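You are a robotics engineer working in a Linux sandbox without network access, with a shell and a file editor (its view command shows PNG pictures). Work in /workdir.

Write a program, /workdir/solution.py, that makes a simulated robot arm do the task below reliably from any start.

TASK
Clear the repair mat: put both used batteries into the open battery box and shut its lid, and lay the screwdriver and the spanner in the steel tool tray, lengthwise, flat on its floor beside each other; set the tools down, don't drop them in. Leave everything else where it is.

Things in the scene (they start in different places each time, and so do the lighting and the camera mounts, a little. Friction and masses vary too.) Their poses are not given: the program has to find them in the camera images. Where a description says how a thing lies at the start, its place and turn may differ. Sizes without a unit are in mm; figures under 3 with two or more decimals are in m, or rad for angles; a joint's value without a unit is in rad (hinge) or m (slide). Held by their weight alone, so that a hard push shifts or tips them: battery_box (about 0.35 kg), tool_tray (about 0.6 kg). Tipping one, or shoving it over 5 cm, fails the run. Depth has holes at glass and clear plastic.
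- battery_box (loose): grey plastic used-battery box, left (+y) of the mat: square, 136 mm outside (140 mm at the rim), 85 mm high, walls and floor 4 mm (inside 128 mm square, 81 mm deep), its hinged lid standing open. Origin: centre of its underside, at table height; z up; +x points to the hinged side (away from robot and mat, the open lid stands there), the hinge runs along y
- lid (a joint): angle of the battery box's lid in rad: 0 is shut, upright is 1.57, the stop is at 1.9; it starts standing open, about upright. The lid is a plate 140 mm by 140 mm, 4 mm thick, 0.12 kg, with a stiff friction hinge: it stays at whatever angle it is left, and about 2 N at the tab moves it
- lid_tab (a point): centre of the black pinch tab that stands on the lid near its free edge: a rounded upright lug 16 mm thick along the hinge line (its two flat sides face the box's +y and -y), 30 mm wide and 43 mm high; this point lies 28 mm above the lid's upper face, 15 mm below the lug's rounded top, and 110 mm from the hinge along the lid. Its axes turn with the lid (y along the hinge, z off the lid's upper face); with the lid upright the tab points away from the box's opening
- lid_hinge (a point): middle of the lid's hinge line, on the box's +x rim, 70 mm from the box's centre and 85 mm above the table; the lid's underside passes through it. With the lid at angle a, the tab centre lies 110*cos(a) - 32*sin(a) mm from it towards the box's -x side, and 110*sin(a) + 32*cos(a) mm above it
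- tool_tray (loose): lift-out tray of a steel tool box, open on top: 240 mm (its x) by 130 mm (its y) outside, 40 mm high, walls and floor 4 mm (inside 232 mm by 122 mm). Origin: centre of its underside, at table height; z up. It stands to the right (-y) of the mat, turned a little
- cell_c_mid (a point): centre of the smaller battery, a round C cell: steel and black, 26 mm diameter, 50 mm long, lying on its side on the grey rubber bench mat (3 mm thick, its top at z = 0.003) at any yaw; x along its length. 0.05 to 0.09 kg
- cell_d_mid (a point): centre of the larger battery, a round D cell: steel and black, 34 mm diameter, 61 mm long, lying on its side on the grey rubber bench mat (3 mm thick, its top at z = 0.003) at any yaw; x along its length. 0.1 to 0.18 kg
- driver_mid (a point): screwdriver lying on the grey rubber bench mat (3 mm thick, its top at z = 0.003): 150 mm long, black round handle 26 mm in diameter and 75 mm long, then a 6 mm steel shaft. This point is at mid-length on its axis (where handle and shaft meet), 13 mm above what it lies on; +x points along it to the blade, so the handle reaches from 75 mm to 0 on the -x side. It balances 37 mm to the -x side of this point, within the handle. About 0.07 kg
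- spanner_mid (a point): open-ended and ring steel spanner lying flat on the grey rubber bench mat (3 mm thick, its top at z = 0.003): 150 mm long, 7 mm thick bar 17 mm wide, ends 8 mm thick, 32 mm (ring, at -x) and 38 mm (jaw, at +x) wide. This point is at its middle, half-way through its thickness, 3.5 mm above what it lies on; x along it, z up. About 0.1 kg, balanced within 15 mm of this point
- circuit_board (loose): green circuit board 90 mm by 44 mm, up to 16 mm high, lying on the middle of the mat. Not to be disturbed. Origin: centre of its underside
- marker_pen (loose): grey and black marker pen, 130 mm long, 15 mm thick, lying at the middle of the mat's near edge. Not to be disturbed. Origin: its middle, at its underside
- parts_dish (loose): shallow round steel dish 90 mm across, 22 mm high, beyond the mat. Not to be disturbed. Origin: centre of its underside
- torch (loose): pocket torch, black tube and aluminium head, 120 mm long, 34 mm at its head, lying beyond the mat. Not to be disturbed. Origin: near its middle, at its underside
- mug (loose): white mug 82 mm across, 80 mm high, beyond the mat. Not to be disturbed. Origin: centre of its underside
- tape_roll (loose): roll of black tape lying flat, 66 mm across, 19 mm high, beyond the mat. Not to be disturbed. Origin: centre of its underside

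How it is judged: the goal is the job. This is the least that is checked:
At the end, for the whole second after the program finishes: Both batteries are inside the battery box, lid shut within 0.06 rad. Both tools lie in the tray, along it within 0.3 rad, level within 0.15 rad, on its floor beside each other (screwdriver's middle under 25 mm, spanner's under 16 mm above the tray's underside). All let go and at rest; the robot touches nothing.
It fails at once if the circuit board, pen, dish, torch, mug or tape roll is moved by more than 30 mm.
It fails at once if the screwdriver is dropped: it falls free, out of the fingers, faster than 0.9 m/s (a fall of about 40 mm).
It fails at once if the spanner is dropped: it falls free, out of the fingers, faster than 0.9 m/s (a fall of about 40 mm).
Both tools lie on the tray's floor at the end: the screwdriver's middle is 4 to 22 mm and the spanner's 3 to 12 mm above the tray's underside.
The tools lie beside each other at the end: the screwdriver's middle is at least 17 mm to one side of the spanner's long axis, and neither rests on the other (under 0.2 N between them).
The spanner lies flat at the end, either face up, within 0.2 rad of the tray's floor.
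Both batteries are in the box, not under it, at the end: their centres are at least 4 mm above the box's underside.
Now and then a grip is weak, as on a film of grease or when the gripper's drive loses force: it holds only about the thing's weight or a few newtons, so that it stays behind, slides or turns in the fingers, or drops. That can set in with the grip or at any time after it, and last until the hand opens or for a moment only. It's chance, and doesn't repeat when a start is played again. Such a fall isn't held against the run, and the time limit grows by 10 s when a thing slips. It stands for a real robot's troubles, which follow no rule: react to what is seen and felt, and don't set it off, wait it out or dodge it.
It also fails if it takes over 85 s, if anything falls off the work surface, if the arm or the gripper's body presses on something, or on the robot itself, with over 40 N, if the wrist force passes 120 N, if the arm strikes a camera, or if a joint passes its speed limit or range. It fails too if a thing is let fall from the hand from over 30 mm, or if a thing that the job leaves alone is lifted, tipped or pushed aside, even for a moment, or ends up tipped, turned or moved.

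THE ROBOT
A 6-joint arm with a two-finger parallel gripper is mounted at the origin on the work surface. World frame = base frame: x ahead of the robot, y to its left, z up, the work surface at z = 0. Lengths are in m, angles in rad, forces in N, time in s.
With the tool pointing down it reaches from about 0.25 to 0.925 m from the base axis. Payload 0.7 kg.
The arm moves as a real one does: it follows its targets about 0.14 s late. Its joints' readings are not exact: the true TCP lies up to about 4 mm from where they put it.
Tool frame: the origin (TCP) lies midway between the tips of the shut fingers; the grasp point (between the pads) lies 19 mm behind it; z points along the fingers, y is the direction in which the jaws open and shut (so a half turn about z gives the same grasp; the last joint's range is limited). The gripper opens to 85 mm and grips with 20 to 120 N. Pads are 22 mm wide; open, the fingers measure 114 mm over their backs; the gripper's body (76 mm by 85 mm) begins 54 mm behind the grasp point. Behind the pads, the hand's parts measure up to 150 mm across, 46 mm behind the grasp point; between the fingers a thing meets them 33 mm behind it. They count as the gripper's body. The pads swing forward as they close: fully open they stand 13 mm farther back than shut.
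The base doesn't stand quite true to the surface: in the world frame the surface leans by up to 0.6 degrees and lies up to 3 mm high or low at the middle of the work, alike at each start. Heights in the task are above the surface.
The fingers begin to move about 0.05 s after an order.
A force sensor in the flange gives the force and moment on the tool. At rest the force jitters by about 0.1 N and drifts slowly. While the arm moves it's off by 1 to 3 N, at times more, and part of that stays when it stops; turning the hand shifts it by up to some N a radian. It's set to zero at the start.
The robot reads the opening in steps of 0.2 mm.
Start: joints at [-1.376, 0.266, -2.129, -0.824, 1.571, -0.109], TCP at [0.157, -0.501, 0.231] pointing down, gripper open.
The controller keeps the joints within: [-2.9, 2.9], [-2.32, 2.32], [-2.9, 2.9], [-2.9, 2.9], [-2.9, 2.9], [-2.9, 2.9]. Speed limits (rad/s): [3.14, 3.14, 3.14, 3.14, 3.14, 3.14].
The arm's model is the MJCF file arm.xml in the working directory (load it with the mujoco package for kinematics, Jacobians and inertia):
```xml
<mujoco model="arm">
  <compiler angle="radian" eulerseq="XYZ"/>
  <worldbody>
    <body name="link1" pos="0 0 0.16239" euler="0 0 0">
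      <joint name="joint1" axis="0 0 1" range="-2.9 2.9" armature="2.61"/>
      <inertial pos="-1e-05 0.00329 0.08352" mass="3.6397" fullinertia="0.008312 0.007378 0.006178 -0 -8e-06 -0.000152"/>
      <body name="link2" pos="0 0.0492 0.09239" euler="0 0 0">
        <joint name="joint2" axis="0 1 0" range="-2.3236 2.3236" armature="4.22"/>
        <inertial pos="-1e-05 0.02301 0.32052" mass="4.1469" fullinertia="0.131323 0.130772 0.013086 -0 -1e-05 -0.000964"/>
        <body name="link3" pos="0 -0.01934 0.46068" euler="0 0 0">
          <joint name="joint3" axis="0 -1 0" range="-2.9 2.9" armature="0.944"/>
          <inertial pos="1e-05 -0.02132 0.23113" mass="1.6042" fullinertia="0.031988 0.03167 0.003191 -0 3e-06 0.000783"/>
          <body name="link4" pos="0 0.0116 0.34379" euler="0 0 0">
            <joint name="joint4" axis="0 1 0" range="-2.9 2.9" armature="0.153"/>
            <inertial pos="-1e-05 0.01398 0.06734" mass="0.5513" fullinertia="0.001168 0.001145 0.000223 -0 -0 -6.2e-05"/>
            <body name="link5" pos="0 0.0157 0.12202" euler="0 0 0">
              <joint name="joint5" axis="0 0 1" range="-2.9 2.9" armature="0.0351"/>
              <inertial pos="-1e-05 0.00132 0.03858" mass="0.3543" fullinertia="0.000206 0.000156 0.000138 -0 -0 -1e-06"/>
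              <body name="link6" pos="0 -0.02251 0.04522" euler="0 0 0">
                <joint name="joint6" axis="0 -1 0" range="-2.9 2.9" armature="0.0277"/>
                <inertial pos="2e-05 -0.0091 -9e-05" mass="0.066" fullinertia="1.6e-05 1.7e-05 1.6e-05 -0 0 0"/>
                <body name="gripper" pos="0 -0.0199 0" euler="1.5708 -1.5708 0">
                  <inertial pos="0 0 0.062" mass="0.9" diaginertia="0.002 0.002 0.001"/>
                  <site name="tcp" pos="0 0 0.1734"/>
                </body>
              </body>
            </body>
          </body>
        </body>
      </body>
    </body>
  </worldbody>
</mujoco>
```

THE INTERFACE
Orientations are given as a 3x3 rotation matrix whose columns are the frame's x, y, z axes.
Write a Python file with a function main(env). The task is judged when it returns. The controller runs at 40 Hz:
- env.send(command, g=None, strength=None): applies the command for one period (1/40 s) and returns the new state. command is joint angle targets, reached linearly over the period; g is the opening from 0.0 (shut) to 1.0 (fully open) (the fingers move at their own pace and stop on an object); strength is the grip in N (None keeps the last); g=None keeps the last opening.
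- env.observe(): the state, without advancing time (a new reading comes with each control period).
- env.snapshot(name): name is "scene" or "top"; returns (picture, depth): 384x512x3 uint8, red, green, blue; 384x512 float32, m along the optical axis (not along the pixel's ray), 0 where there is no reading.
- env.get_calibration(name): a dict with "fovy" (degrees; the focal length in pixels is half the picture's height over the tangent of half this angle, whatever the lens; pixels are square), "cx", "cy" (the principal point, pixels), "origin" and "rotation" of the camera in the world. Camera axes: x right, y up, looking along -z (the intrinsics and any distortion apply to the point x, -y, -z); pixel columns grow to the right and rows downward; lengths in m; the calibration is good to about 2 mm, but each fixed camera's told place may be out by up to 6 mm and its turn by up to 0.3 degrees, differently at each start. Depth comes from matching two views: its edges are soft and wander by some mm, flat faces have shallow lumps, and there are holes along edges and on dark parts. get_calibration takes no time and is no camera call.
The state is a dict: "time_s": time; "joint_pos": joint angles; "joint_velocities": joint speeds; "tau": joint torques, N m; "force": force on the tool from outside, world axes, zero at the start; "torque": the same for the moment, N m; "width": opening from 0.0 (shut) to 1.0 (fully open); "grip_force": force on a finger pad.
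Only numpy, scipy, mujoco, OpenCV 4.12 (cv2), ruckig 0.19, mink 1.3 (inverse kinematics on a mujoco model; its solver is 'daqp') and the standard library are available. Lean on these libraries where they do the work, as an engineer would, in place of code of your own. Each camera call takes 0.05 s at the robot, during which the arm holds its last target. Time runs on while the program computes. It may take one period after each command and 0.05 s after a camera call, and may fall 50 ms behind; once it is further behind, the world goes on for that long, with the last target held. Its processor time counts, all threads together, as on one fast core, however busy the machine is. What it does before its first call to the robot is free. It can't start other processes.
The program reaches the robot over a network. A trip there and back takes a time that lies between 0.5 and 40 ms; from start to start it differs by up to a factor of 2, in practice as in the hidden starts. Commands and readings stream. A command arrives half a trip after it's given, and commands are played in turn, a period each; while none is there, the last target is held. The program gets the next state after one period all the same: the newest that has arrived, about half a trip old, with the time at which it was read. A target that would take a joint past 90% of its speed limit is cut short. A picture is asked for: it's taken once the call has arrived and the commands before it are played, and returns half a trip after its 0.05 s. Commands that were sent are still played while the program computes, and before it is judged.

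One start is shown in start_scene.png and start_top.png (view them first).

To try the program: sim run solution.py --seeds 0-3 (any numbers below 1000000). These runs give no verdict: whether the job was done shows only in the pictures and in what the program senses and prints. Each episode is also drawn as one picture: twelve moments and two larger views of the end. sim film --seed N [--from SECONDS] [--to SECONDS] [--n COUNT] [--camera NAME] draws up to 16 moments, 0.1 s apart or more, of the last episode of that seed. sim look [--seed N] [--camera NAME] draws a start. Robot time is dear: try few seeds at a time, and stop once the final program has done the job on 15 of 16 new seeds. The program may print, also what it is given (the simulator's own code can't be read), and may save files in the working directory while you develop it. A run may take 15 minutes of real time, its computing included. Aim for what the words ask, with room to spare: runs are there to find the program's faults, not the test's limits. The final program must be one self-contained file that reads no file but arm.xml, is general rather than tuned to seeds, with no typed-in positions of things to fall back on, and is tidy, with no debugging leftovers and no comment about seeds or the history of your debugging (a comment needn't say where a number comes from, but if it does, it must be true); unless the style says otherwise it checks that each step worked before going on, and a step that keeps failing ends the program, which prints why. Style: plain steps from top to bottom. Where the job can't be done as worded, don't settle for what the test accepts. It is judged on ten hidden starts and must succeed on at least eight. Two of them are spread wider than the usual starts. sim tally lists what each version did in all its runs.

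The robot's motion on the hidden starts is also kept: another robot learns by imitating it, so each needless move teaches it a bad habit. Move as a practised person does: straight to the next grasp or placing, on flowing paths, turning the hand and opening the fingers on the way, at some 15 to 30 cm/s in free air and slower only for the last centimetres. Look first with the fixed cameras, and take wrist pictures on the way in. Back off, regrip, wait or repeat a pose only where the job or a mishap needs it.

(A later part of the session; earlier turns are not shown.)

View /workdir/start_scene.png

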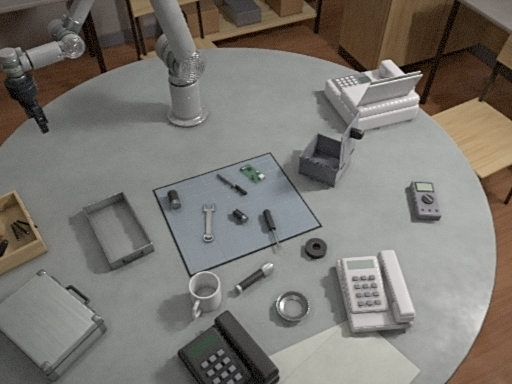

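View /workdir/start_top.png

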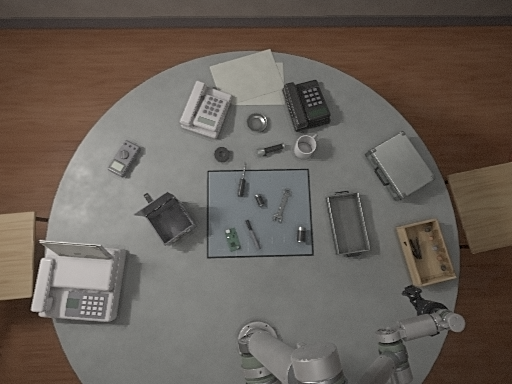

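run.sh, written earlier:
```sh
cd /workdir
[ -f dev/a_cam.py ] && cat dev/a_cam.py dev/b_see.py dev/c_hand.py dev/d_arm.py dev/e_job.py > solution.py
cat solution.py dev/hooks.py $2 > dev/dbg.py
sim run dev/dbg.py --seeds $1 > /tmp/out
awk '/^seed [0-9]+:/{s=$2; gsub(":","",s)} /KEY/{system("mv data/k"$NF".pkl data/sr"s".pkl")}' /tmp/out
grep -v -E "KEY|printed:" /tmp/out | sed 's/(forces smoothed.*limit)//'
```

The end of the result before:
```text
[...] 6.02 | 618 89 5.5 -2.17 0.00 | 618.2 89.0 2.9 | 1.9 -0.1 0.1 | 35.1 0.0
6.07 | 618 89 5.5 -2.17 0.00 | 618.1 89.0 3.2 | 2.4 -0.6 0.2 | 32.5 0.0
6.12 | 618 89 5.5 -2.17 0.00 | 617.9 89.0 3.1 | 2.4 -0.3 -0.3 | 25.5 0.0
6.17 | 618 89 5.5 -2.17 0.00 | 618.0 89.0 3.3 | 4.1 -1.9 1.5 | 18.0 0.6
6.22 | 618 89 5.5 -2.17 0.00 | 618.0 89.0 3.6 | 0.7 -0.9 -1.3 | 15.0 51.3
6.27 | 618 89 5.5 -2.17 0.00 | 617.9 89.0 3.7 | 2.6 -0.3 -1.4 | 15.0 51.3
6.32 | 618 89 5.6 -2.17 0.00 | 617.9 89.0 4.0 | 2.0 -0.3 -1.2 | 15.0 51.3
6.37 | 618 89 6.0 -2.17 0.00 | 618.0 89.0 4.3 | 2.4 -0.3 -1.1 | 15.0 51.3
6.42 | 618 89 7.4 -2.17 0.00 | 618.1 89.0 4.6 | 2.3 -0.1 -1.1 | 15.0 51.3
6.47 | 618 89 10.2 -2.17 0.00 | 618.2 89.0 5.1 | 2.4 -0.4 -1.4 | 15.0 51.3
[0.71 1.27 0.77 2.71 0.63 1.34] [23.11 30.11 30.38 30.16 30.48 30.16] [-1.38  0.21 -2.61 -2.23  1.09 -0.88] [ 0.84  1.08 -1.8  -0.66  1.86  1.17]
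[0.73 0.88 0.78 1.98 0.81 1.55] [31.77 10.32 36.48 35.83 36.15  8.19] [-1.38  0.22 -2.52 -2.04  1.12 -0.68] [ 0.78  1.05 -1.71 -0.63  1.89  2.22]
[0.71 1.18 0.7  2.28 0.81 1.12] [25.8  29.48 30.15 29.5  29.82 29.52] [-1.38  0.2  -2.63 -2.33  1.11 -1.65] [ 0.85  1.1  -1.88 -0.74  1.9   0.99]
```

```bash
cd /workdir; cat dev/a_cam.py dev/b_see.py dev/c_hand.py dev/d_arm.py dev/e_job.py > solution.py; mkdir -p dev/old; mv dev/[a-e]_*.py dev/old/
python - <<'E'
s=open('solution.py').read()
def rep(a,b):
    global s
    assert s.count(a)==1,(s.count(a),a); s=s.replace(a,b)
def between(a,b,new):
    global s
    i=s.index(a); j=s.index(b,i) if b else len(s); s=s[:i]+new+s[j:]
between('LEAST_SCORE = ','MAP_STEP, MAP_CORNER','''# The score from which a match is sure, and the share of it that will do when the thing must be there.
SURE_SCORE = {"tray": 0.55, "box": 0.45, "D cell": 2.05, "screwdriver": 1.27, "C cell": 2.0, "pen": 1.15,
              "spanner": 0.46, "board": 0.62}
LIKELY = 0.85
''')
between('    def find(self','    def lid_angle','''    def find(self, name, low, high, share=1.0):
        """Record a thing's pose if it is seen lying within a rectangle of the table."""
        pose, score = self.locate(name, low, high)
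        if score < share * SURE_SCORE[name]:
            return False
        old_yaw = self.poses.get(name, pose)[2]
        self.put(name, np.r_[pose[:2], old_yaw + wrap(pose[2] - old_yaw, SHAPES[name].period)])
        return True

    def find_near(self, name, xy, radius, share=1.0):
        return self.find(name, xy - radius, xy + radius, share)

    def find_propped(self, name, xy):
        """Find a thing that has fallen onto another or onto a rim: the largest lump that nothing else explains."""
        grid = lattice(*[a + np.arange(-0.2, 0.2, MAP_STEP) for a in xy])
        height = on_map(self.relief, grid) - self.floor(grid)
        lumps = (height > 0.008) & self.open_ground(grid) & ~self.inside("box", grid, 0.02)
        lumps &= self.inside("tray", grid, -0.012) | ~self.inside("tray", grid, [0.02, 0.012])
        for other in set(self.poses) - {name, *CONTAINERS}:
            beside = SHAPES[other].distance(to_frame(self.poses[other], grid)) > 0.005
            lumps &= beside | (height > SHAPES[other].height + 0.008)
        lumps = cv2.morphologyEx(np.uint8(lumps), cv2.MORPH_OPEN, np.ones((3, 3)))
        labels = cv2.connectedComponents(cv2.dilate(lumps, np.ones((21, 21))))[1][lumps > 0]
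        sizes = np.bincount(labels, minlength=1)
        if sizes.max() < 100:
            return False
        points, tops = grid[lumps > 0][labels == sizes.argmax()], height[lumps > 0][labels == sizes.argmax()]
        axis = np.linalg.eigh(np.cov(points.T))[1][:, 1]
        along = (points - points.mean(0)) @ axis
        axis *= np.sign(np.sum(along ** 3))       # towards the thin end
        shape, pose = SHAPES[name], np.r_[points.mean(0), np.arctan2(axis[1], axis[0])]
        top = np.percentile(tops - np.polyfit(along, tops, 1)[0] * along, 80)
        self.put(name, np.r_[from_frame(pose, [-shape.balance, 0]), pose[2]], max(top - shape.height - 0.003, 0.001))
        return True

    def put(self, name, pose, propped=0.0):
        self.poses[name], self.propped[name] = pose, propped

    def underside(self, name):
        """The height of a thing's underside where it balances."""
        return self.floor(from_frame(self.poses[name], [SHAPES[name].balance, 0])) + self.propped[name]

''')
rep("self.poses, self.lid = {}, None","self.poses, self.propped, self.lid = {}, {}, None")
rep("self.mat_high + 0.03)))","self.mat_high + 0.03)), LIKELY)")
rep("cutouts=(), margin=0.010):","cutouts=(), margin=0.010,\n                 balance=0.0):")
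rep("        self.radius = round(","        self.height, self.balance = parts[0][3], balance\n        self.radius = round(")
rep("shape.parts[0][3] + 0.008","shape.height + 0.008")
rep("0.013, 2 * np.pi, 1, rounded=True),","0.013, 2 * np.pi, 1,\n                         rounded=True, balance=-0.037),")
rep("outline_z is the height at which the outline shows.\n","outline_z is the height at which the outline shows,\n    period the turn after which it looks the same, and balance the x at which it balances.\n")
# arm
rep("def inverse(self, hand):","def inverse(self, hand, start):")
rep("self.joints.copy(), np.zeros","start.copy(), np.zeros")
rep("self.inverse(hand), np.array","self.inverse(hand, self.joints), np.array")
rep("TURN_RATE = 1.5","JOINT_RATE = 1.7")
rep("""        steps = np.diff(poses, axis=0)
        spans = np.maximum(np.linalg.norm(steps[:, :3], axis=1) / [speed for _, speed in legs],
                           np.hypot(steps[:, YAW], steps[:, ROLL]) / TURN_RATE)
""","""        joints = [self.joints]
        for pose in poses[1:]:
            joints.append(self.inverse(pose, joints[-1]))
        spans = np.maximum(np.linalg.norm(np.diff(poses[:, :3], axis=0), axis=1) / [speed for _, speed in legs],
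                           np.abs(np.diff(joints, axis=0)).max(1) / JOINT_RATE)
""")
rep("""            if step[Z] < 0.5 * np.linalg.norm(step[:3]) - 1e-5 and self.jolt() @ lead < -15 * np.linalg.norm(lead):
""","""            rising = step[Z] > 0.5 * np.linalg.norm(step[:3]) - 1e-5
            if not rising and self.jolt() @ lead < -15 * np.linalg.norm(lead):
""")
rep("self.width() < 0.6 * self.held_width:","self.width() < 0.002:")
rep("    def check_grip(self, step):\n",'    def check_grip(self, step):\n        """Note a grip that weakens, and come to a stop if the fingers shut on nothing."""\n')
# planning
between('# Where along a thing to grip it','PARTNER =','''# How thick a thing is where it is gripped, and the fingertips' height over its underside.
GRASPS = {"spanner": (0.017, 0.0025), "screwdriver": (0.026, 0.003), "C cell": (0.026, 0.003), "D cell": (0.034, 0.005)}
''')
rep('("spanner", "screwdriver"), ("C cell"','("screwdriver", "spanner"), ("C cell"')
rep("scene.floor(scene.poses[other][:2])))","scene.underside(other)))")
rep("# carrying height\n",'''# carrying height

Grasp = namedtuple("Grasp", "merit hand room thickness")
Hold = namedtuple("Hold", "along yaw height thickness")     # height: the TCP's over the thing's underside
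Way = namedtuple("Way", "entry place room")
''')
rep("from itertools import product","from collections import namedtuple\nfrom itertools import product")
between('def plan_grasp','def route','''def plan_grasp(scene, name):
    """The best balanced grasp that leaves the fingers room.  A hemmed-in cell is taken by its ends."""
    pose, shape, (across, tip_height) = scene.poses[name], SHAPES[name], GRASPS[name]
    centre = from_frame(pose, [shape.balance, 0])
    points, z = obstacles(scene, name, centre), scene.underside(name) + tip_height
    shifts = (0, 0.007, -0.007, 0.014, -0.014) + ((0.025, -0.025) if name in TOOLS else ())
    styles = [(pose[2], across, shift, 0.12 * abs(shift)) for shift in shifts]
    if name in CELLS:
        styles.append((pose[2] + np.pi / 2, 2 * shape.parts[0][1], 0, 0.004))
    gaps = np.array([(9, 9), (6, 6), (4, 9), (9, 4), (4, 4), (2, 7), (7, 2), (2, 2)]) / 1000
    raises = (0,) if name == "spanner" else (0, 0.006)
    grasps = []
    for raised, (yaw, thickness, shift, cost), (left, right) in product(raises, styles, gaps):
        place = from_frame(np.r_[centre, yaw], [shift, (left - right) / 2, z + raised - setback(thickness)])
        hand = np.r_[place, yaw, 0, thickness + left + right]
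        room = min(clearance(hand, points), left, right)
        grasps.append(Grasp(min(room, 0.006) - cost - 0.5 * raised, hand, room, thickness))
        if grasps[-1].merit > 0.005:
            break
    return max(grasps, key=lambda grasp: grasp.merit)


def hold_of(scene, name, hand, thickness):
    """How a thing sits in a hand that has shut on it."""
    pose = scene.poses[name]
    return Hold(to_frame(hand[[X, Y, YAW]], pose[:2])[0], pose[2] - hand[YAW], hand[Z] - scene.underside(name), thickness)


def held_pose(hand, hold):
    return np.r_[from_frame(hand[[X, Y, YAW]], [hold.along, 0]), hand[YAW] + hold.yaw]


def tray_ways(scene, name, hold):
    """Ways to lay a tool along the free side of the tray; the first tool takes the side away from the mat."""
    tray, other = scene.poses["tray"], scene.poses[PARTNER[name]]
    taken = other if scene.inside("tray", other[:2]) else scene.mat
    aside = -np.copysign(0.0355 - hold.thickness / 2, to_frame(tray, taken[:2])[1])
    along = -hold.along - np.cos(hold.yaw) * SHAPES[name].balance / 3
    ways = []
    for turn in (0, np.pi):
        place = np.r_[from_frame(tray, [along * np.cos(turn), aside, FLOOR + hold.height]), tray[2] + turn, 0,
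                      hold.thickness + LET_GO]
        room = clearance(place, obstacles(scene, name, place[:2]))
        ways.append(Way(at_height(place, TRAY_RIM + 0.035), place, room))
    return ways


def box_ways(scene, name, hold):
    """Ways to lay a cell on a free part of the box's floor.

    The hand only fits in with its jaws along a diagonal.  Upright it reaches the middle; leaning
    away from the lid it reaches the two corners on the hinged side.
    """
    box, other, opening = scene.poses["box"], scene.poses[PARTNER[name]], hold.thickness + LET_GO
    second, overhang = scene.inside("box", other[:2]), LID_LENGTH * max(np.cos(scene.lid), 0)
    taken = SHAPES[PARTNER[name]].points(other, FLOOR - SHAPES[PARTNER[name]].height / 2)
    corner, middle = (0.5, 0.032, 0.033, 0.015), (0, -0.004, 0.002, -0.005)
    ways = []
    for (roll, x, y, entry_x), side, turn in product([corner, middle] if second else [corner], (1, -1), (0, np.pi)):
        z = FLOOR + max(hold.height, 0.001 + (opening / 2 + 0.008) * np.sin(roll))
        attitude = [box[2] - side * np.pi / 4 + turn, side * roll * np.cos(turn), opening]
        entry = np.r_[from_frame(box, [entry_x - 0.7 * overhang, side * 0.005, BOX_RIM + 0.025]), attitude]
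        place = np.r_[from_frame(box, [x, side * y, z]), attitude]
        apart = SHAPES[name].distance(to_frame(held_pose(place, hold), taken[:, :2])).min()
        ways.append(Way(entry, place, min(clearance(place, taken), apart, AMPLE)))
    most_room = max(way.room for way in ways)
    return [way for way in ways if way.room > most_room - 0.0005]


def wrist_turns(hand, period):
    """The pose changes by whole periods of yaw that keep the last joint well within its range."""
    free = np.arctan2(hand[Y], hand[X]) - hand[YAW]
    return [np.eye(6)[YAW] * turn for turn in period * np.arange(-5, 6) if abs(free - turn) < 2.55]


def plan_place(scene, name, start, hold):
    """The way to put a held thing away that turns the hand least."""
    ways = (tray_ways if name in TOOLS else box_ways)(scene, name, hold)
    return min((Way(entry + turn, place + turn, room) for entry, place, room in ways
                for turn in wrist_turns(place, 2 * np.pi)), key=lambda way: abs(way.place[YAW] - start[YAW]))


''')
rep('''    if not scene.inside("tray", points).all() or abs(wrap(pose[2] - tray[2], np.pi)) > 0.2:''','''    if scene.propped[name] or not scene.inside("tray", points).all() or abs(wrap(pose[2] - tray[2], np.pi)) > 0.2:''')
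between('def pick(arm','def push_lid','''def pick(arm, scene, name):
    """Go to a thing and grip it.  Returns how it sits in the hand."""
    _, grasp, room, thickness = plan_grasp(scene, name)

    def turning(hand):
        place = plan_place(scene, name, hand, hold_of(scene, name, hand, thickness)).place
        return (hand[YAW] - arm.hand[YAW]) ** 2 + (place[YAW] - hand[YAW]) ** 2

    grasp = min((grasp + turn for turn in wrist_turns(grasp, np.pi)), key=turning)
    tallest = obstacles(scene, name, grasp[:2])[:, 2].max(initial=0)
    over = at_height(grasp, np.clip(tallest + 0.025, grasp[Z] + 0.06, 0.11))
    legs = route(scene, arm.way_out, over) + [(at_height(grasp, grasp[Z] + 0.04), FAST)]
    speed = NEAR if room >= AMPLE and not scene.propped[name] else WARY
    arm.way_out = over
    if name == "spanner" and not scene.propped[name]:       # so flat that the fingertips must feel for the surface
        touch = at_height(grasp, scene.underside(name) - setback(grasp[OPENING]))
        error = arm.lower(legs + feeling_legs(touch, speed), touch)
        if error is None or error > 0.0055:
            arm.ease_off()
            raise Mishap("the fingertips did not find the surface")
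        arm.origin = arm.origin + [0, 0, error]
        arm.send(at_height(grasp, grasp[Z] + 0.0025))       # overshoot, to break the joints' friction
        arm.hold(0.075)
        arm.send(grasp)
    else:
        blocked = arm.lower(legs + [(grasp, speed)], grasp)
        if blocked is not None:
            arm.ease_off()
            if blocked > 0.008:
                raise Mishap("a finger landed on something")
        arm.hold(0.05)
    arm.grip(thickness)
    return hold_of(scene, name, at_height(grasp, arm.tcp()[Z]), thickness)


def feeling_legs(hand, speed):
    """Legs down to just above a pose, and creeping on through it."""
    return [(at_height(hand, hand[Z] + 0.004), speed), (at_height(hand, hand[Z] - 0.012), CREEP)]


def set_down(arm, scene, name, hold):
    """Carry the held thing to its container, lower it to the floor and let go."""
    entry, place, room = plan_place(scene, name, arm.hand, hold)
    speed = NEAR if room >= AMPLE else WARY
    legs = [(arm.hand + 0.2 * (arm.way_out - arm.hand), NEAR)] + route(scene, arm.way_out, entry)
    legs.append((entry + 0.6 * (place - entry), 0.18))
    legs += feeling_legs(place, speed) if name in TOOLS else [(place, min(speed, 0.07))]
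    arm.way_out, crooked = entry, scene.propped[name]
    early = arm.lower(legs, place)
    if early is not None:
        arm.ease_off()
        if early > 0.012:
            if name in CELLS and scene.inside("box", scene.poses[PARTNER[name]][:2]):
                scene.put(PARTNER[name], held_pose(place, hold))        # the other cell has rolled here
            raise Mishap("it met something above the floor")
    elif name in TOOLS:
        raise Mishap("the tray's floor was not felt")
    else:
        arm.hold(0.075)
    arm.release()
    scene.put(name, held_pose(place, hold))
    if name in TOOLS and (crooked or arm.grip_faltered or early > 0.004):
        raise Mishap("it may have shifted in the fingers")


def find_at_rest(scene, name, spot, radius, share):
    """Find a thing that has fallen near a spot, and follow it while it rolls."""
    for _ in range(8):
        before = scene.poses[name][:2]
        if not scene.find_near(name, spot, radius, share):
            return False
        spot, radius = scene.poses[name][:2], 0.12
        if name == "spanner" or np.linalg.norm(spot - before) < 0.005:
            break
        scene.look()
    return True


def look_again(arm, scene, name):
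    """After a mishap, find everything anew: from just above the spot, or else with the arm drawn back."""
    spot = arm.tcp()[:2]
    if arm.hand[Z] > arm.way_out[Z] or np.linalg.norm(arm.way_out[:2] - arm.hand[:2]) > 0.07:
        arm.way_out = at_height(arm.hand, max(arm.hand[Z], CRUISE))
    bearing = 0.2 if spot[1] < -0.05 else -0.6
    drawn_back = np.r_[0.3 * np.cos(bearing), 0.3 * np.sin(bearing), 0.15,
                       np.clip(arm.hand[YAW], bearing - 2.5, bearing + 2.5), 0, arm.hand[OPENING]]
    for view, radius, share in ((at_height(arm.way_out, 0.15), 0.25, 1.0), (drawn_back, 0.5, LIKELY)):
        arm.move(route(scene, arm.way_out, view))
        arm.way_out = view
        arm.hold(0.15)
        scene.look()
        for other in scene.poses:
            if other != name:
                scene.find_near(other, scene.poses[other][:2], 0.04)
        if arm.held_width or find_at_rest(scene, name, spot, radius, share):
            return
    if scene.find_propped(name, spot):
        return
    if name in TOOLS or not scene.inside("box", spot, 0.04):
        raise Failure(f"the {name} is nowhere to be seen")
    scene.put(name, scene.poses["box"].copy())    # it fell over the box, whose walls hide it


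def put_away(arm, scene, name):
    """Put a tool in the tray or a cell in the box, trying again after a mishap."""
    for _ in range(5):
        try:
            if not arm.held_width:
                hold = pick(arm, scene, name)
            set_down(arm, scene, name, hold)
            return
        except Mishap as mishap:
            print(f"{name}: {mishap}")
        tcp = arm.tcp()
        if name in CELLS and not arm.held_width and tcp[Z] < BOX_RIM and scene.inside("box", tcp[:2]):
            scene.put(name, np.r_[tcp[:2], arm.hand[YAW]])
            return
        look_again(arm, scene, name)
        landed_well = tool_lies_well(scene, name) if name in TOOLS else scene.inside("box", scene.poses[name][:2])
        if landed_well and not arm.held_width:
            return
    raise Failure(f"the {name} could not be put away")


''')
between('    gap = arm.lower(legs + [(at_height(shut',None,'''    try:
        gap = arm.lower(legs + [(at_height(shut, shut[Z] - 0.01), CREEP)], shut)
    except Mishap as mishap:
        print(f"lid: {mishap}")
        gap = None
    arm.ease_off()
    arm.way_out = at_height(arm.hand, arm.hand[Z] + 0.07)
    arm.move([(arm.way_out, FAST)])
    return gap is not None and gap < 0.005


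def shut_lid(arm, scene):
    """Shut the lid, and check by feel and by sight that it is shut."""
    for _ in range(3):
        felt_shut = push_lid(arm, scene)
        scene.look()
        scene.lid = scene.lid_angle(scene.poses["box"])[0]
        if felt_shut and scene.lid < 0.15:
            return
    raise Failure("the lid does not shut")


def check_tray(arm, scene):
    """Check in the latest view that both tools lie well, and lay again one that does not."""
    for _ in range(3):
        for name in TOOLS:
            spot = scene.poses[name][:2]
            if not (scene.find_near(name, spot, 0.05, LIKELY) or scene.find_propped(name, spot)):
                raise Failure(f"the {name} is not to be seen in the tray")
        astray = [name for name in TOOLS if not tool_lies_well(scene, name)]
        if not astray:
            return
        put_away(arm, scene, max(astray, key=lambda name: (scene.propped[name], plan_grasp(scene, name).merit)))
        look_again(arm, scene, astray[0])
    raise Failure("the tools do not lie flat beside each other")


def main(env):
    try:
        scene = Scene(env)
        scene.survey()
        arm = Arm(env, scene)

        waiting = list(TOOLS + CELLS)
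        while waiting:                            # in this order, unless a neighbour has to go first
            name = max(waiting, key=lambda name: min(plan_grasp(scene, name).merit, AMPLE))
            put_away(arm, scene, name)
            waiting.remove(name)

        shut_lid(arm, scene)
        check_tray(arm, scene)
        print("The mat is cleared.")
    except (Failure, Mishap) as reason:
        print(f"Stopped: {reason}.")
''')
open('solution.py','w').write(s)
h=open('dev/hooks.py').read()
h=h.replace("sc=_G['scene']; exp=dict(sc.poses)\n        sc.look(); tr","sc=_G['scene']; exp=_G.get('exp',sc.poses)\n        tr").replace("for n in ('tray','box'):","for n in ('tray','pen','board'):").replace("print(_t(),n,'done'))","(print(_t(),n,'done'),_G.update(exp=dict(s.poses))))")
h=h.replace("_main=main","_wrap(Scene,'find_propped',lambda r,s,n,xy:print('PROPPED',r,s.poses[n],s.propped[n]))\n_wrap(globals(),'find_at_rest',lambda r,s,n,xy,*k:print(_t(),'refind',r,xy,s.poses[n]))\n_main=main")
h=h.replace("print(_t(),'touch',r and round(r*1000,1),end='; ')","r and print(_t(),'touch',round(r*1000,1),end='; ')")
open('dev/hooks.py','w').write(h)
E
bash dev/run.sh 17-22
```

```text
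seed 17: ran (35.29 s, 2.58 s of it while the program computed)
  peaks : {'wrist_N': 21.87, 'joint_speed': 0.55}
    5.5 grip 23.2 50N dz 0.7; 8.4 touch 0.0; 8.6 screwdriver done
    11.9 touch 0.9; 12.4 grip 15.0 51N dz -1.7; 15.7 touch -0.2; 15.8 spanner done
    18.0 grip 24.1 50N dz 1.1; 21.6 C cell done
    24.3 grip 32.3 51N dz 0.8; 27.1 D cell done
    31.9 touch 1.2; The mat is cleared.
    tray moved [ 0. -2.] pen moved [1. 0.] board moved [0. 0.] lid 1.56 -> 0.06
    spanner in tray [-3. 28.] yaw 0.01 score 0.61 off [-2.9  1.1]
    screwdriver in tray [ 14. -20.] yaw 0.04 score 1.48 off [1.  2.5]
seed 18: ran (37.65 s, 2.75 s of it while the program computed)
  peaks : {'wrist_N': 20.6, 'joint_speed': 0.53}
    6.0 grip 23.2 49N dz 0.7; 9.3 touch 0.3; 9.4 screwdriver done
    12.6 touch 1.1; 13.1 grip 15.0 51N dz -1.7; 16.3 touch 0.1; 16.4 spanner done
    18.9 grip 24.1 51N dz 0.7; 22.9 C cell done
    26.3 grip 32.3 51N dz 0.8; 30.4 D cell done
    34.2 touch 0.6; The mat is cleared.
    tray moved [1. 0.] pen moved [0. 0.] board moved [0. 0.] lid 1.40 -> 0.04
    spanner in tray [ 5. 26.] yaw 0.02 score 0.60 off [ 5.5 -1. ]
    screwdriver in tray [ -9. -21.] yaw -0.04 score 1.45 off [3.1 2.2]
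seed 19: ran (49.28 s, 6.14 s of it while the program computed)
  peaks : {'wrist_N': 18.36, 'joint_speed': 0.64}
    6.2 grip 22.9 50N dz 0.8; screwdriver: it slipped out of the fingers
    9.0 refind False [0.6061 0.1337] [0.6361 0.1691 0.8195]
    13.3 refind True [0.6061 0.1337] [0.6351 0.1707 0.8378]
    16.3 grip 22.9 50N dz 0.7; 19.9 touch -0.3; 20.0 screwdriver done
    23.0 touch -1.0; 23.4 grip 15.0 51N dz -1.7; 26.3 touch -0.6; 26.5 spanner done
    29.0 grip 24.1 50N dz 1.0; C cell: it slipped out of the fingers
    31.9 refind True [ 0.464  -0.0286] [ 0.46   -0.0386  0.4189]
    33.3 grip 24.1 50N dz 1.3; 36.6 C cell done
    39.2 grip 32.3 50N dz 1.1; 42.1 D cell done
    46.0 touch 0.8; The mat is cleared.
    tray moved [0. 0.] pen moved [-1. -1.] board moved [1. 1.] lid 1.38 -> 0.03
    spanner in tray [-1. 27.] yaw 0.07 score 0.67 off [2.3 1. ]
    screwdriver in tray [ 15. -24.] yaw -0.03 score 1.42 off [ 0.5 -2.9]
seed 20: ran (32.27 s, 2.53 s of it while the program computed)
  peaks : {'wrist_N': 20.82, 'joint_speed': 0.69}
    5.3 grip 22.9 50N dz 0.7; 7.9 touch -0.5; 8.1 screwdriver done
    10.6 touch -0.7; 11.0 grip 15.0 50N dz -1.2; 13.5 touch -0.5; 13.6 spanner done
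    16.6 grip 24.1 51N dz 0.8; 19.9 C cell done
    22.3 grip 32.3 50N dz 0.8; 24.9 D cell done
    28.9 touch 1.6; The mat is cleared.
    tray moved [0. 0.] pen moved [1. 1.] board moved [0. 0.] lid 1.47 -> 0.05
    spanner in tray [ 0. 25.] yaw 0.04 score 0.61 off [ 0.9 -1.5]
    screwdriver in tray [-11. -25.] yaw 0.02 score 1.39 off [ 2.2 -1.7]
seed 21: ran (37.13 s, 2.7 s of it while the program computed)
  peaks : {'wrist_N': 25.31, 'joint_speed': 0.54}
    6.0 grip 22.9 50N dz 0.6; 9.0 touch 0.5; 9.2 screwdriver done
    12.7 touch -2.5; 13.1 grip 15.0 51N dz -1.8; 16.3 touch 0.1; 16.4 spanner done
    18.9 grip 24.1 51N dz 0.8; 22.3 C cell done
    25.5 grip 32.3 49N dz 0.8; 28.9 D cell done
    33.8 touch 0.7; The mat is cleared.
    tray moved [0. 0.] pen moved [1. 1.] board moved [0. 0.] lid 1.61 -> 0.04
    spanner in tray [ -6. -28.] yaw -0.07 score 0.53 off [ 5.6 -1. ]
    screwdriver in tray [ 3. 21.] yaw -0.02 score 1.50 off [ 9.  -0.7]
seed 22: ran (35.3 s, 2.43 s of it while the program computed)
  peaks : {'wrist_N': 34.78, 'joint_speed': 0.67}
    5.1 grip 22.9 50N dz 0.7; 7.7 touch -0.2; 7.8 screwdriver done
    11.4 touch -1.5; 11.9 grip 15.0 50N dz -1.3; 15.3 touch -0.3; 15.4 spanner done
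    18.2 grip 24.1 50N dz 1.1; 21.7 C cell done
    24.7 grip 32.3 51N dz 0.8; 27.9 D cell done
    31.9 touch 0.7; The mat is cleared.
    tray moved [0. 0.] pen moved [ 0. -0.] board moved [0. 0.] lid 1.53 -> 0.04
    spanner in tray [ 6. 28.] yaw 0.01 score 0.63 off [5.2 2.7]
    screwdriver in tray [-11. -21.] yaw 0.01 score 1.48 off [0.9 1.7]
seed 17 drawn, picture: /workdir/pics/film_38_17.png
seed 18 drawn, picture: /workdir/pics/film_38_18.png
seed 19 drawn, picture: /workdir/pics/film_38_19.png
seed 20 drawn, picture: /workdir/pics/film_38_20.png
seed 21 drawn, picture: /workdir/pics/film_38_21.png
seed 22 drawn, picture: /workdir/pics/film_38_22.png
6 run
```

```bash
cd /workdir; cat > dev/drop.py <<'E'
_D={'t':None,'done':set()}
def _arm(r,arm,sc,n):
    if 'rng' not in _D:
        _D['rng']=np.random.default_rng(int(_G['env'].get_calibration('top')['origin'][0]*1e6)); _D['who']={TOOLS[_D['rng'].integers(2)],CELLS[_D['rng'].integers(2)]}
    if n in _D['who']-_D['done']:
        _D['done'].add(n); goal=sc.poses['tray' if n in TOOLS else 'box'][:2]
        _D['t']=(goal,np.linalg.norm(arm.hand[:2]-goal)*_D['rng'].uniform(.15,.95)); _D['n']=0
_wrap(globals(),'pick',_arm)
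def _send(s,q,g=None,st=None):
    a=_G['arm']
    if _D['t'] and a.held_width and (_D['n'] or np.linalg.norm(a.tcp()[:2]-_D['t'][0])<_D['t'][1]):
        g=(a.held_width+.005)/.085; _D['n']+=1
        if _D['n']>6: _D['t']=None; print(_t(),'FORCED DROP',a.tcp())
    return s.e.send(q,g,st)
_E.send=_send
E
bash dev/run.sh 7-12 dev/drop.py
```

```text
seed 7: ran (44.77 s, 5.1 s of it while the program computed)
  peaks : {'wrist_N': 29.81, 'joint_speed': 0.66}
    5.1 grip 23.2 50N dz 0.7; 6.4 FORCED DROP [ 0.5386 -0.3224  0.1031]
    screwdriver: it slipped out of the fingers
    10.0 refind True [ 0.5655 -0.3631] [ 0.6355 -0.3481  0.6465]
    11.7 grip 22.9 49N dz 0.9; 13.4 touch 0.0; 13.5 screwdriver done
    16.5 touch 0.5; 16.9 grip 15.0 51N dz -1.7; 19.9 touch -0.5; 20.0 spanner done
    22.1 grip 24.1 51N dz 0.8; 23.6 FORCED DROP [0.5085 0.0071 0.1213]
    C cell: it slipped out of the fingers
    26.6 refind True [0.4871 0.1235] [0.5161 0.0165 1.5627]
    28.4 grip 24.1 50N dz 0.9; 31.4 C cell done
    34.3 grip 32.3 51N dz 0.8; 37.5 D cell done
    41.5 touch 0.8; The mat is cleared.
    tray moved [-1.  1.] pen moved [-1.  1.] board moved [0. 0.] lid 1.50 -> 0.05
    spanner in tray [ 7. 29.] yaw 0.00 score 0.65 off [ 1.1 -0.4]
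    screwdriver in tray [ 14. -20.] yaw 0.04 score 1.48 off [ 0.  -0.3]
seed 8: ran (39.81 s, 3.78 s of it while the program computed)
  peaks : {'wrist_N': 29.49, 'joint_speed': 0.69}
    6.2 grip 22.9 50N dz 0.7; 7.4 FORCED DROP [ 0.5537 -0.0237  0.1044]
    screwdriver: it slipped out of the fingers
    10.5 refind True [ 0.5138 -0.1355] [ 0.6118 -0.0395  0.2732]
    13.0 grip 22.9 50N dz 0.3; 15.9 touch -0.3; 16.1 screwdriver done
    18.7 touch -0.1; 19.2 grip 15.0 51N dz -1.5; 21.7 touch -0.5; 21.9 spanner done
    24.4 grip 24.1 51N dz 1.0; 28.1 C cell done
    30.7 grip 32.3 51N dz 0.8; 32.3 FORCED DROP [0.409  0.2813 0.1176]
    D cell: it slipped out of the fingers
    32.7 D cell done
    36.4 touch 1.2; The mat is cleared.
    tray moved [-1. -1.] pen moved [ 0. -2.] board moved [-1.  0.] lid 1.49 -> 0.04
    spanner in tray [ -3. -26.] yaw -0.01 score 0.55 off [ 2.7 -0.9]
    screwdriver in tray [-12.  23.] yaw 0.00 score 1.48 off [-0.3 -0.5]
seed 9: ran (42.61 s, 4.39 s of it while the program computed)
  peaks : {'wrist_N': 19.95, 'joint_speed': 0.53}
    5.6 grip 22.9 50N dz 0.9; 8.9 touch -0.4; 9.0 screwdriver done
    11.4 touch -0.6; 11.8 grip 15.0 51N dz -1.5; 12.9 FORCED DROP [ 0.5268 -0.2669  0.1045]
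    spanner: it slipped out of the fingers
    15.6 refind True [ 0.5298 -0.3108] [ 0.5168 -0.2378  0.2914]
    17.0 touch 2.9; 17.5 grip 15.0 51N dz -1.5; 19.5 touch -3.3; 19.6 spanner done
    22.0 grip 23.9 51N dz 0.8; 24.3 FORCED DROP [0.4967 0.3126 0.1169]
    C cell: it slipped out of the fingers
    24.6 C cell done
    27.1 grip 32.0 51N dz 0.9; 29.9 touch 16.9; D cell: it met something above the floor
    34.5 D cell done
    39.3 touch -2.0; The mat is cleared.
    tray moved [0. 1.] pen moved [1. 0.] board moved [0. 0.] lid 1.42 -> 0.05
    spanner in tray [ 4. 27.] yaw -0.00 score 0.66 off [ 0.1 -1.4]
    screwdriver in tray [ 14. -24.] yaw -0.02 score 1.41 off [0.1 0.4]
seed 10: stopped at 55.00 s: the program stopped with an error, or used up its computing time (55.0 s, 8.25 s of it while the program computed)
  peaks : {'wrist_N': 24.43, 'joint_speed': 0.48}
    Traceback (most recent call last):
      File "/workdir/dev/dbg.py", line 1042, in main
    OSError: [Errno 27] File too large
    6.1 grip 23.2 49N dz 0.9; 7.5 FORCED DROP [ 0.4192 -0.0694  0.1048]
    screwdriver: it slipped out of the fingers
    10.8 refind True [ 0.4184 -0.1881] [ 0.4674 -0.0631  0.9561]
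    12.6 grip 23.9 48N dz 1.0; screwdriver: it slipped out of the fingers
    15.4 refind True [ 0.4437 -0.1066] [ 0.4667 -0.0606  0.9743]
    17.0 grip 23.2 50N dz 1.0; 19.8 touch 2.4; screwdriver: it may have shifted in the fingers
    22.5 refind True [ 0.411  -0.4938] [ 0.445  -0.4828  0.2368]
    22.5 screwdriver done
    25.7 touch -0.2; 26.1 grip 15.0 51N dz -1.6; 29.4 touch 0.4; 29.6 spanner done
    32.4 grip 24.1 51N dz 0.8; 34.9 FORCED DROP [0.4717 0.3776 0.1205]
    C cell: it slipped out of the fingers
    37.5 refind False [0.4658 0.4367] [ 0.5731 -0.1224  2.9322]
    42.5 refind True [0.4658 0.4367] [0.4948 0.4457 1.4822]
    42.5 C cell done
    44.4 grip 32.3 51N dz 0.6; 48.9 D cell done
    52.7 touch 0.3; The mat is cleared.
    tray moved [-1. -1.] pen moved [0. 1.] board moved [0. 0.] lid 1.43 -> 0.02
    spanner in tray [ 7. 27.] yaw 0.03 score 0.64 off [0.4 0.3]
    screwdriver in tray [ 13. -22.] yaw -0.00 score 1.41 off [-0.3 -0.6]
seed 11: ran (29.61 s, 4.27 s of it while the program computed)
  peaks : {'wrist_N': 20.15, 'joint_speed': 0.37}
    5.8 grip 23.2 50N dz 0.9; 7.4 FORCED DROP [ 0.3754 -0.1299  0.1043]
    screwdriver: it slipped out of the fingers
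    10.5 refind True [ 0.3668 -0.2481] [ 0.4148 -0.1761  6.183 ]
    12.1 grip 24.6 49N dz 1.3; 14.4 touch 0.0; 14.6 screwdriver done
    17.4 touch 0.3; 17.8 grip 15.0 52N dz -1.7; 20.6 touch -0.2; 20.7 spanner done
    23.6 grip 24.1 50N dz 0.8; 25.2 FORCED DROP [0.4227 0.2139 0.1225]
    C cell: it slipped out of the fingers
    27.6 refind False [0.3823 0.3226] [ 0.5422 -0.0166  2.03  ]
    Stopped: the arm cannot reach [ 0.322  0.122  0.15  -0.6  ].
    tray moved [ 1. -1.] pen moved [1. 0.] board moved [-1.  0.] lid 1.48 -> 1.48
    spanner in tray [  1. -30.] yaw 0.01 score 0.53 off [1.  2.4]
    screwdriver in tray [-15.  21.] yaw -0.01 score 1.51 off [3.9 0.4]
seed 12: ran (37.57 s, 8.37 s of it while the program computed)
  peaks : {'wrist_N': 23.39, 'joint_speed': 0.45}
    5.8 grip 23.2 50N dz 0.6; 9.6 touch -2.7; screwdriver: it may have shifted in the fingers
    12.3 refind True [ 0.5055 -0.4789] [ 0.4715 -0.4709  2.9413]
    12.3 screwdriver done
    14.8 touch 1.0; 15.2 grip 15.0 51N dz -2.1; 16.7 FORCED DROP [ 0.5341 -0.3379  0.1108]
    spanner: it slipped out of the fingers
    19.2 refind True [ 0.5105 -0.3929] [ 0.5255 -0.3549  3.0414]
    20.8 touch -0.0; 21.2 grip 15.0 51N dz -2.2; 22.7 touch 3.3; spanner: it may have shifted in the fingers
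    25.6 refind False [ 0.5017 -0.4243] [ 0.4946 -0.4226  2.8862]
    30.0 refind True [ 0.5017 -0.4243] [ 0.4967 -0.4223  2.8502]
    30.0 spanner done
    31.9 grip 24.1 50N dz 0.5; 32.9 FORCED DROP [0.4262 0.0913 0.1167]
    C cell: it slipped out of the fingers
    35.5 refind False [0.3514 0.1799] [0.4698 0.0473 0.6605]
    Stopped: the arm cannot reach [0.316 0.108 0.15  0.964].
    tray moved [1. 1.] pen moved [0. 0.] board moved [0. 0.] lid 1.62 -> 1.63
    spanner in tray [ -3. -29.] yaw -0.03 score 0.56 off [ 0.  -0.4]
    screwdriver in tray [ 9. 25.] yaw 0.06 score 1.38 off [ 0.2 -0.9]
seed 7 drawn, picture: /workdir/pics/film_44_7.png
seed 8 drawn, picture: /workdir/pics/film_44_8.png
seed 9 drawn, picture: /workdir/pics/film_44_9.png
seed 10 drawn, picture: /workdir/pics/film_44_10.png
seed 11 drawn, picture: /workdir/pics/film_44_11.png
seed 12 drawn, picture: /workdir/pics/film_44_12.png
6 run
sh: -c: line 1: syntax error near unexpected token `('
sh: -c: line 1: `mv data/k_pk.dump(d,open('/workdir/data/k%s.pkl'%key,'wb')).pkl data/sr10.pkl'
```

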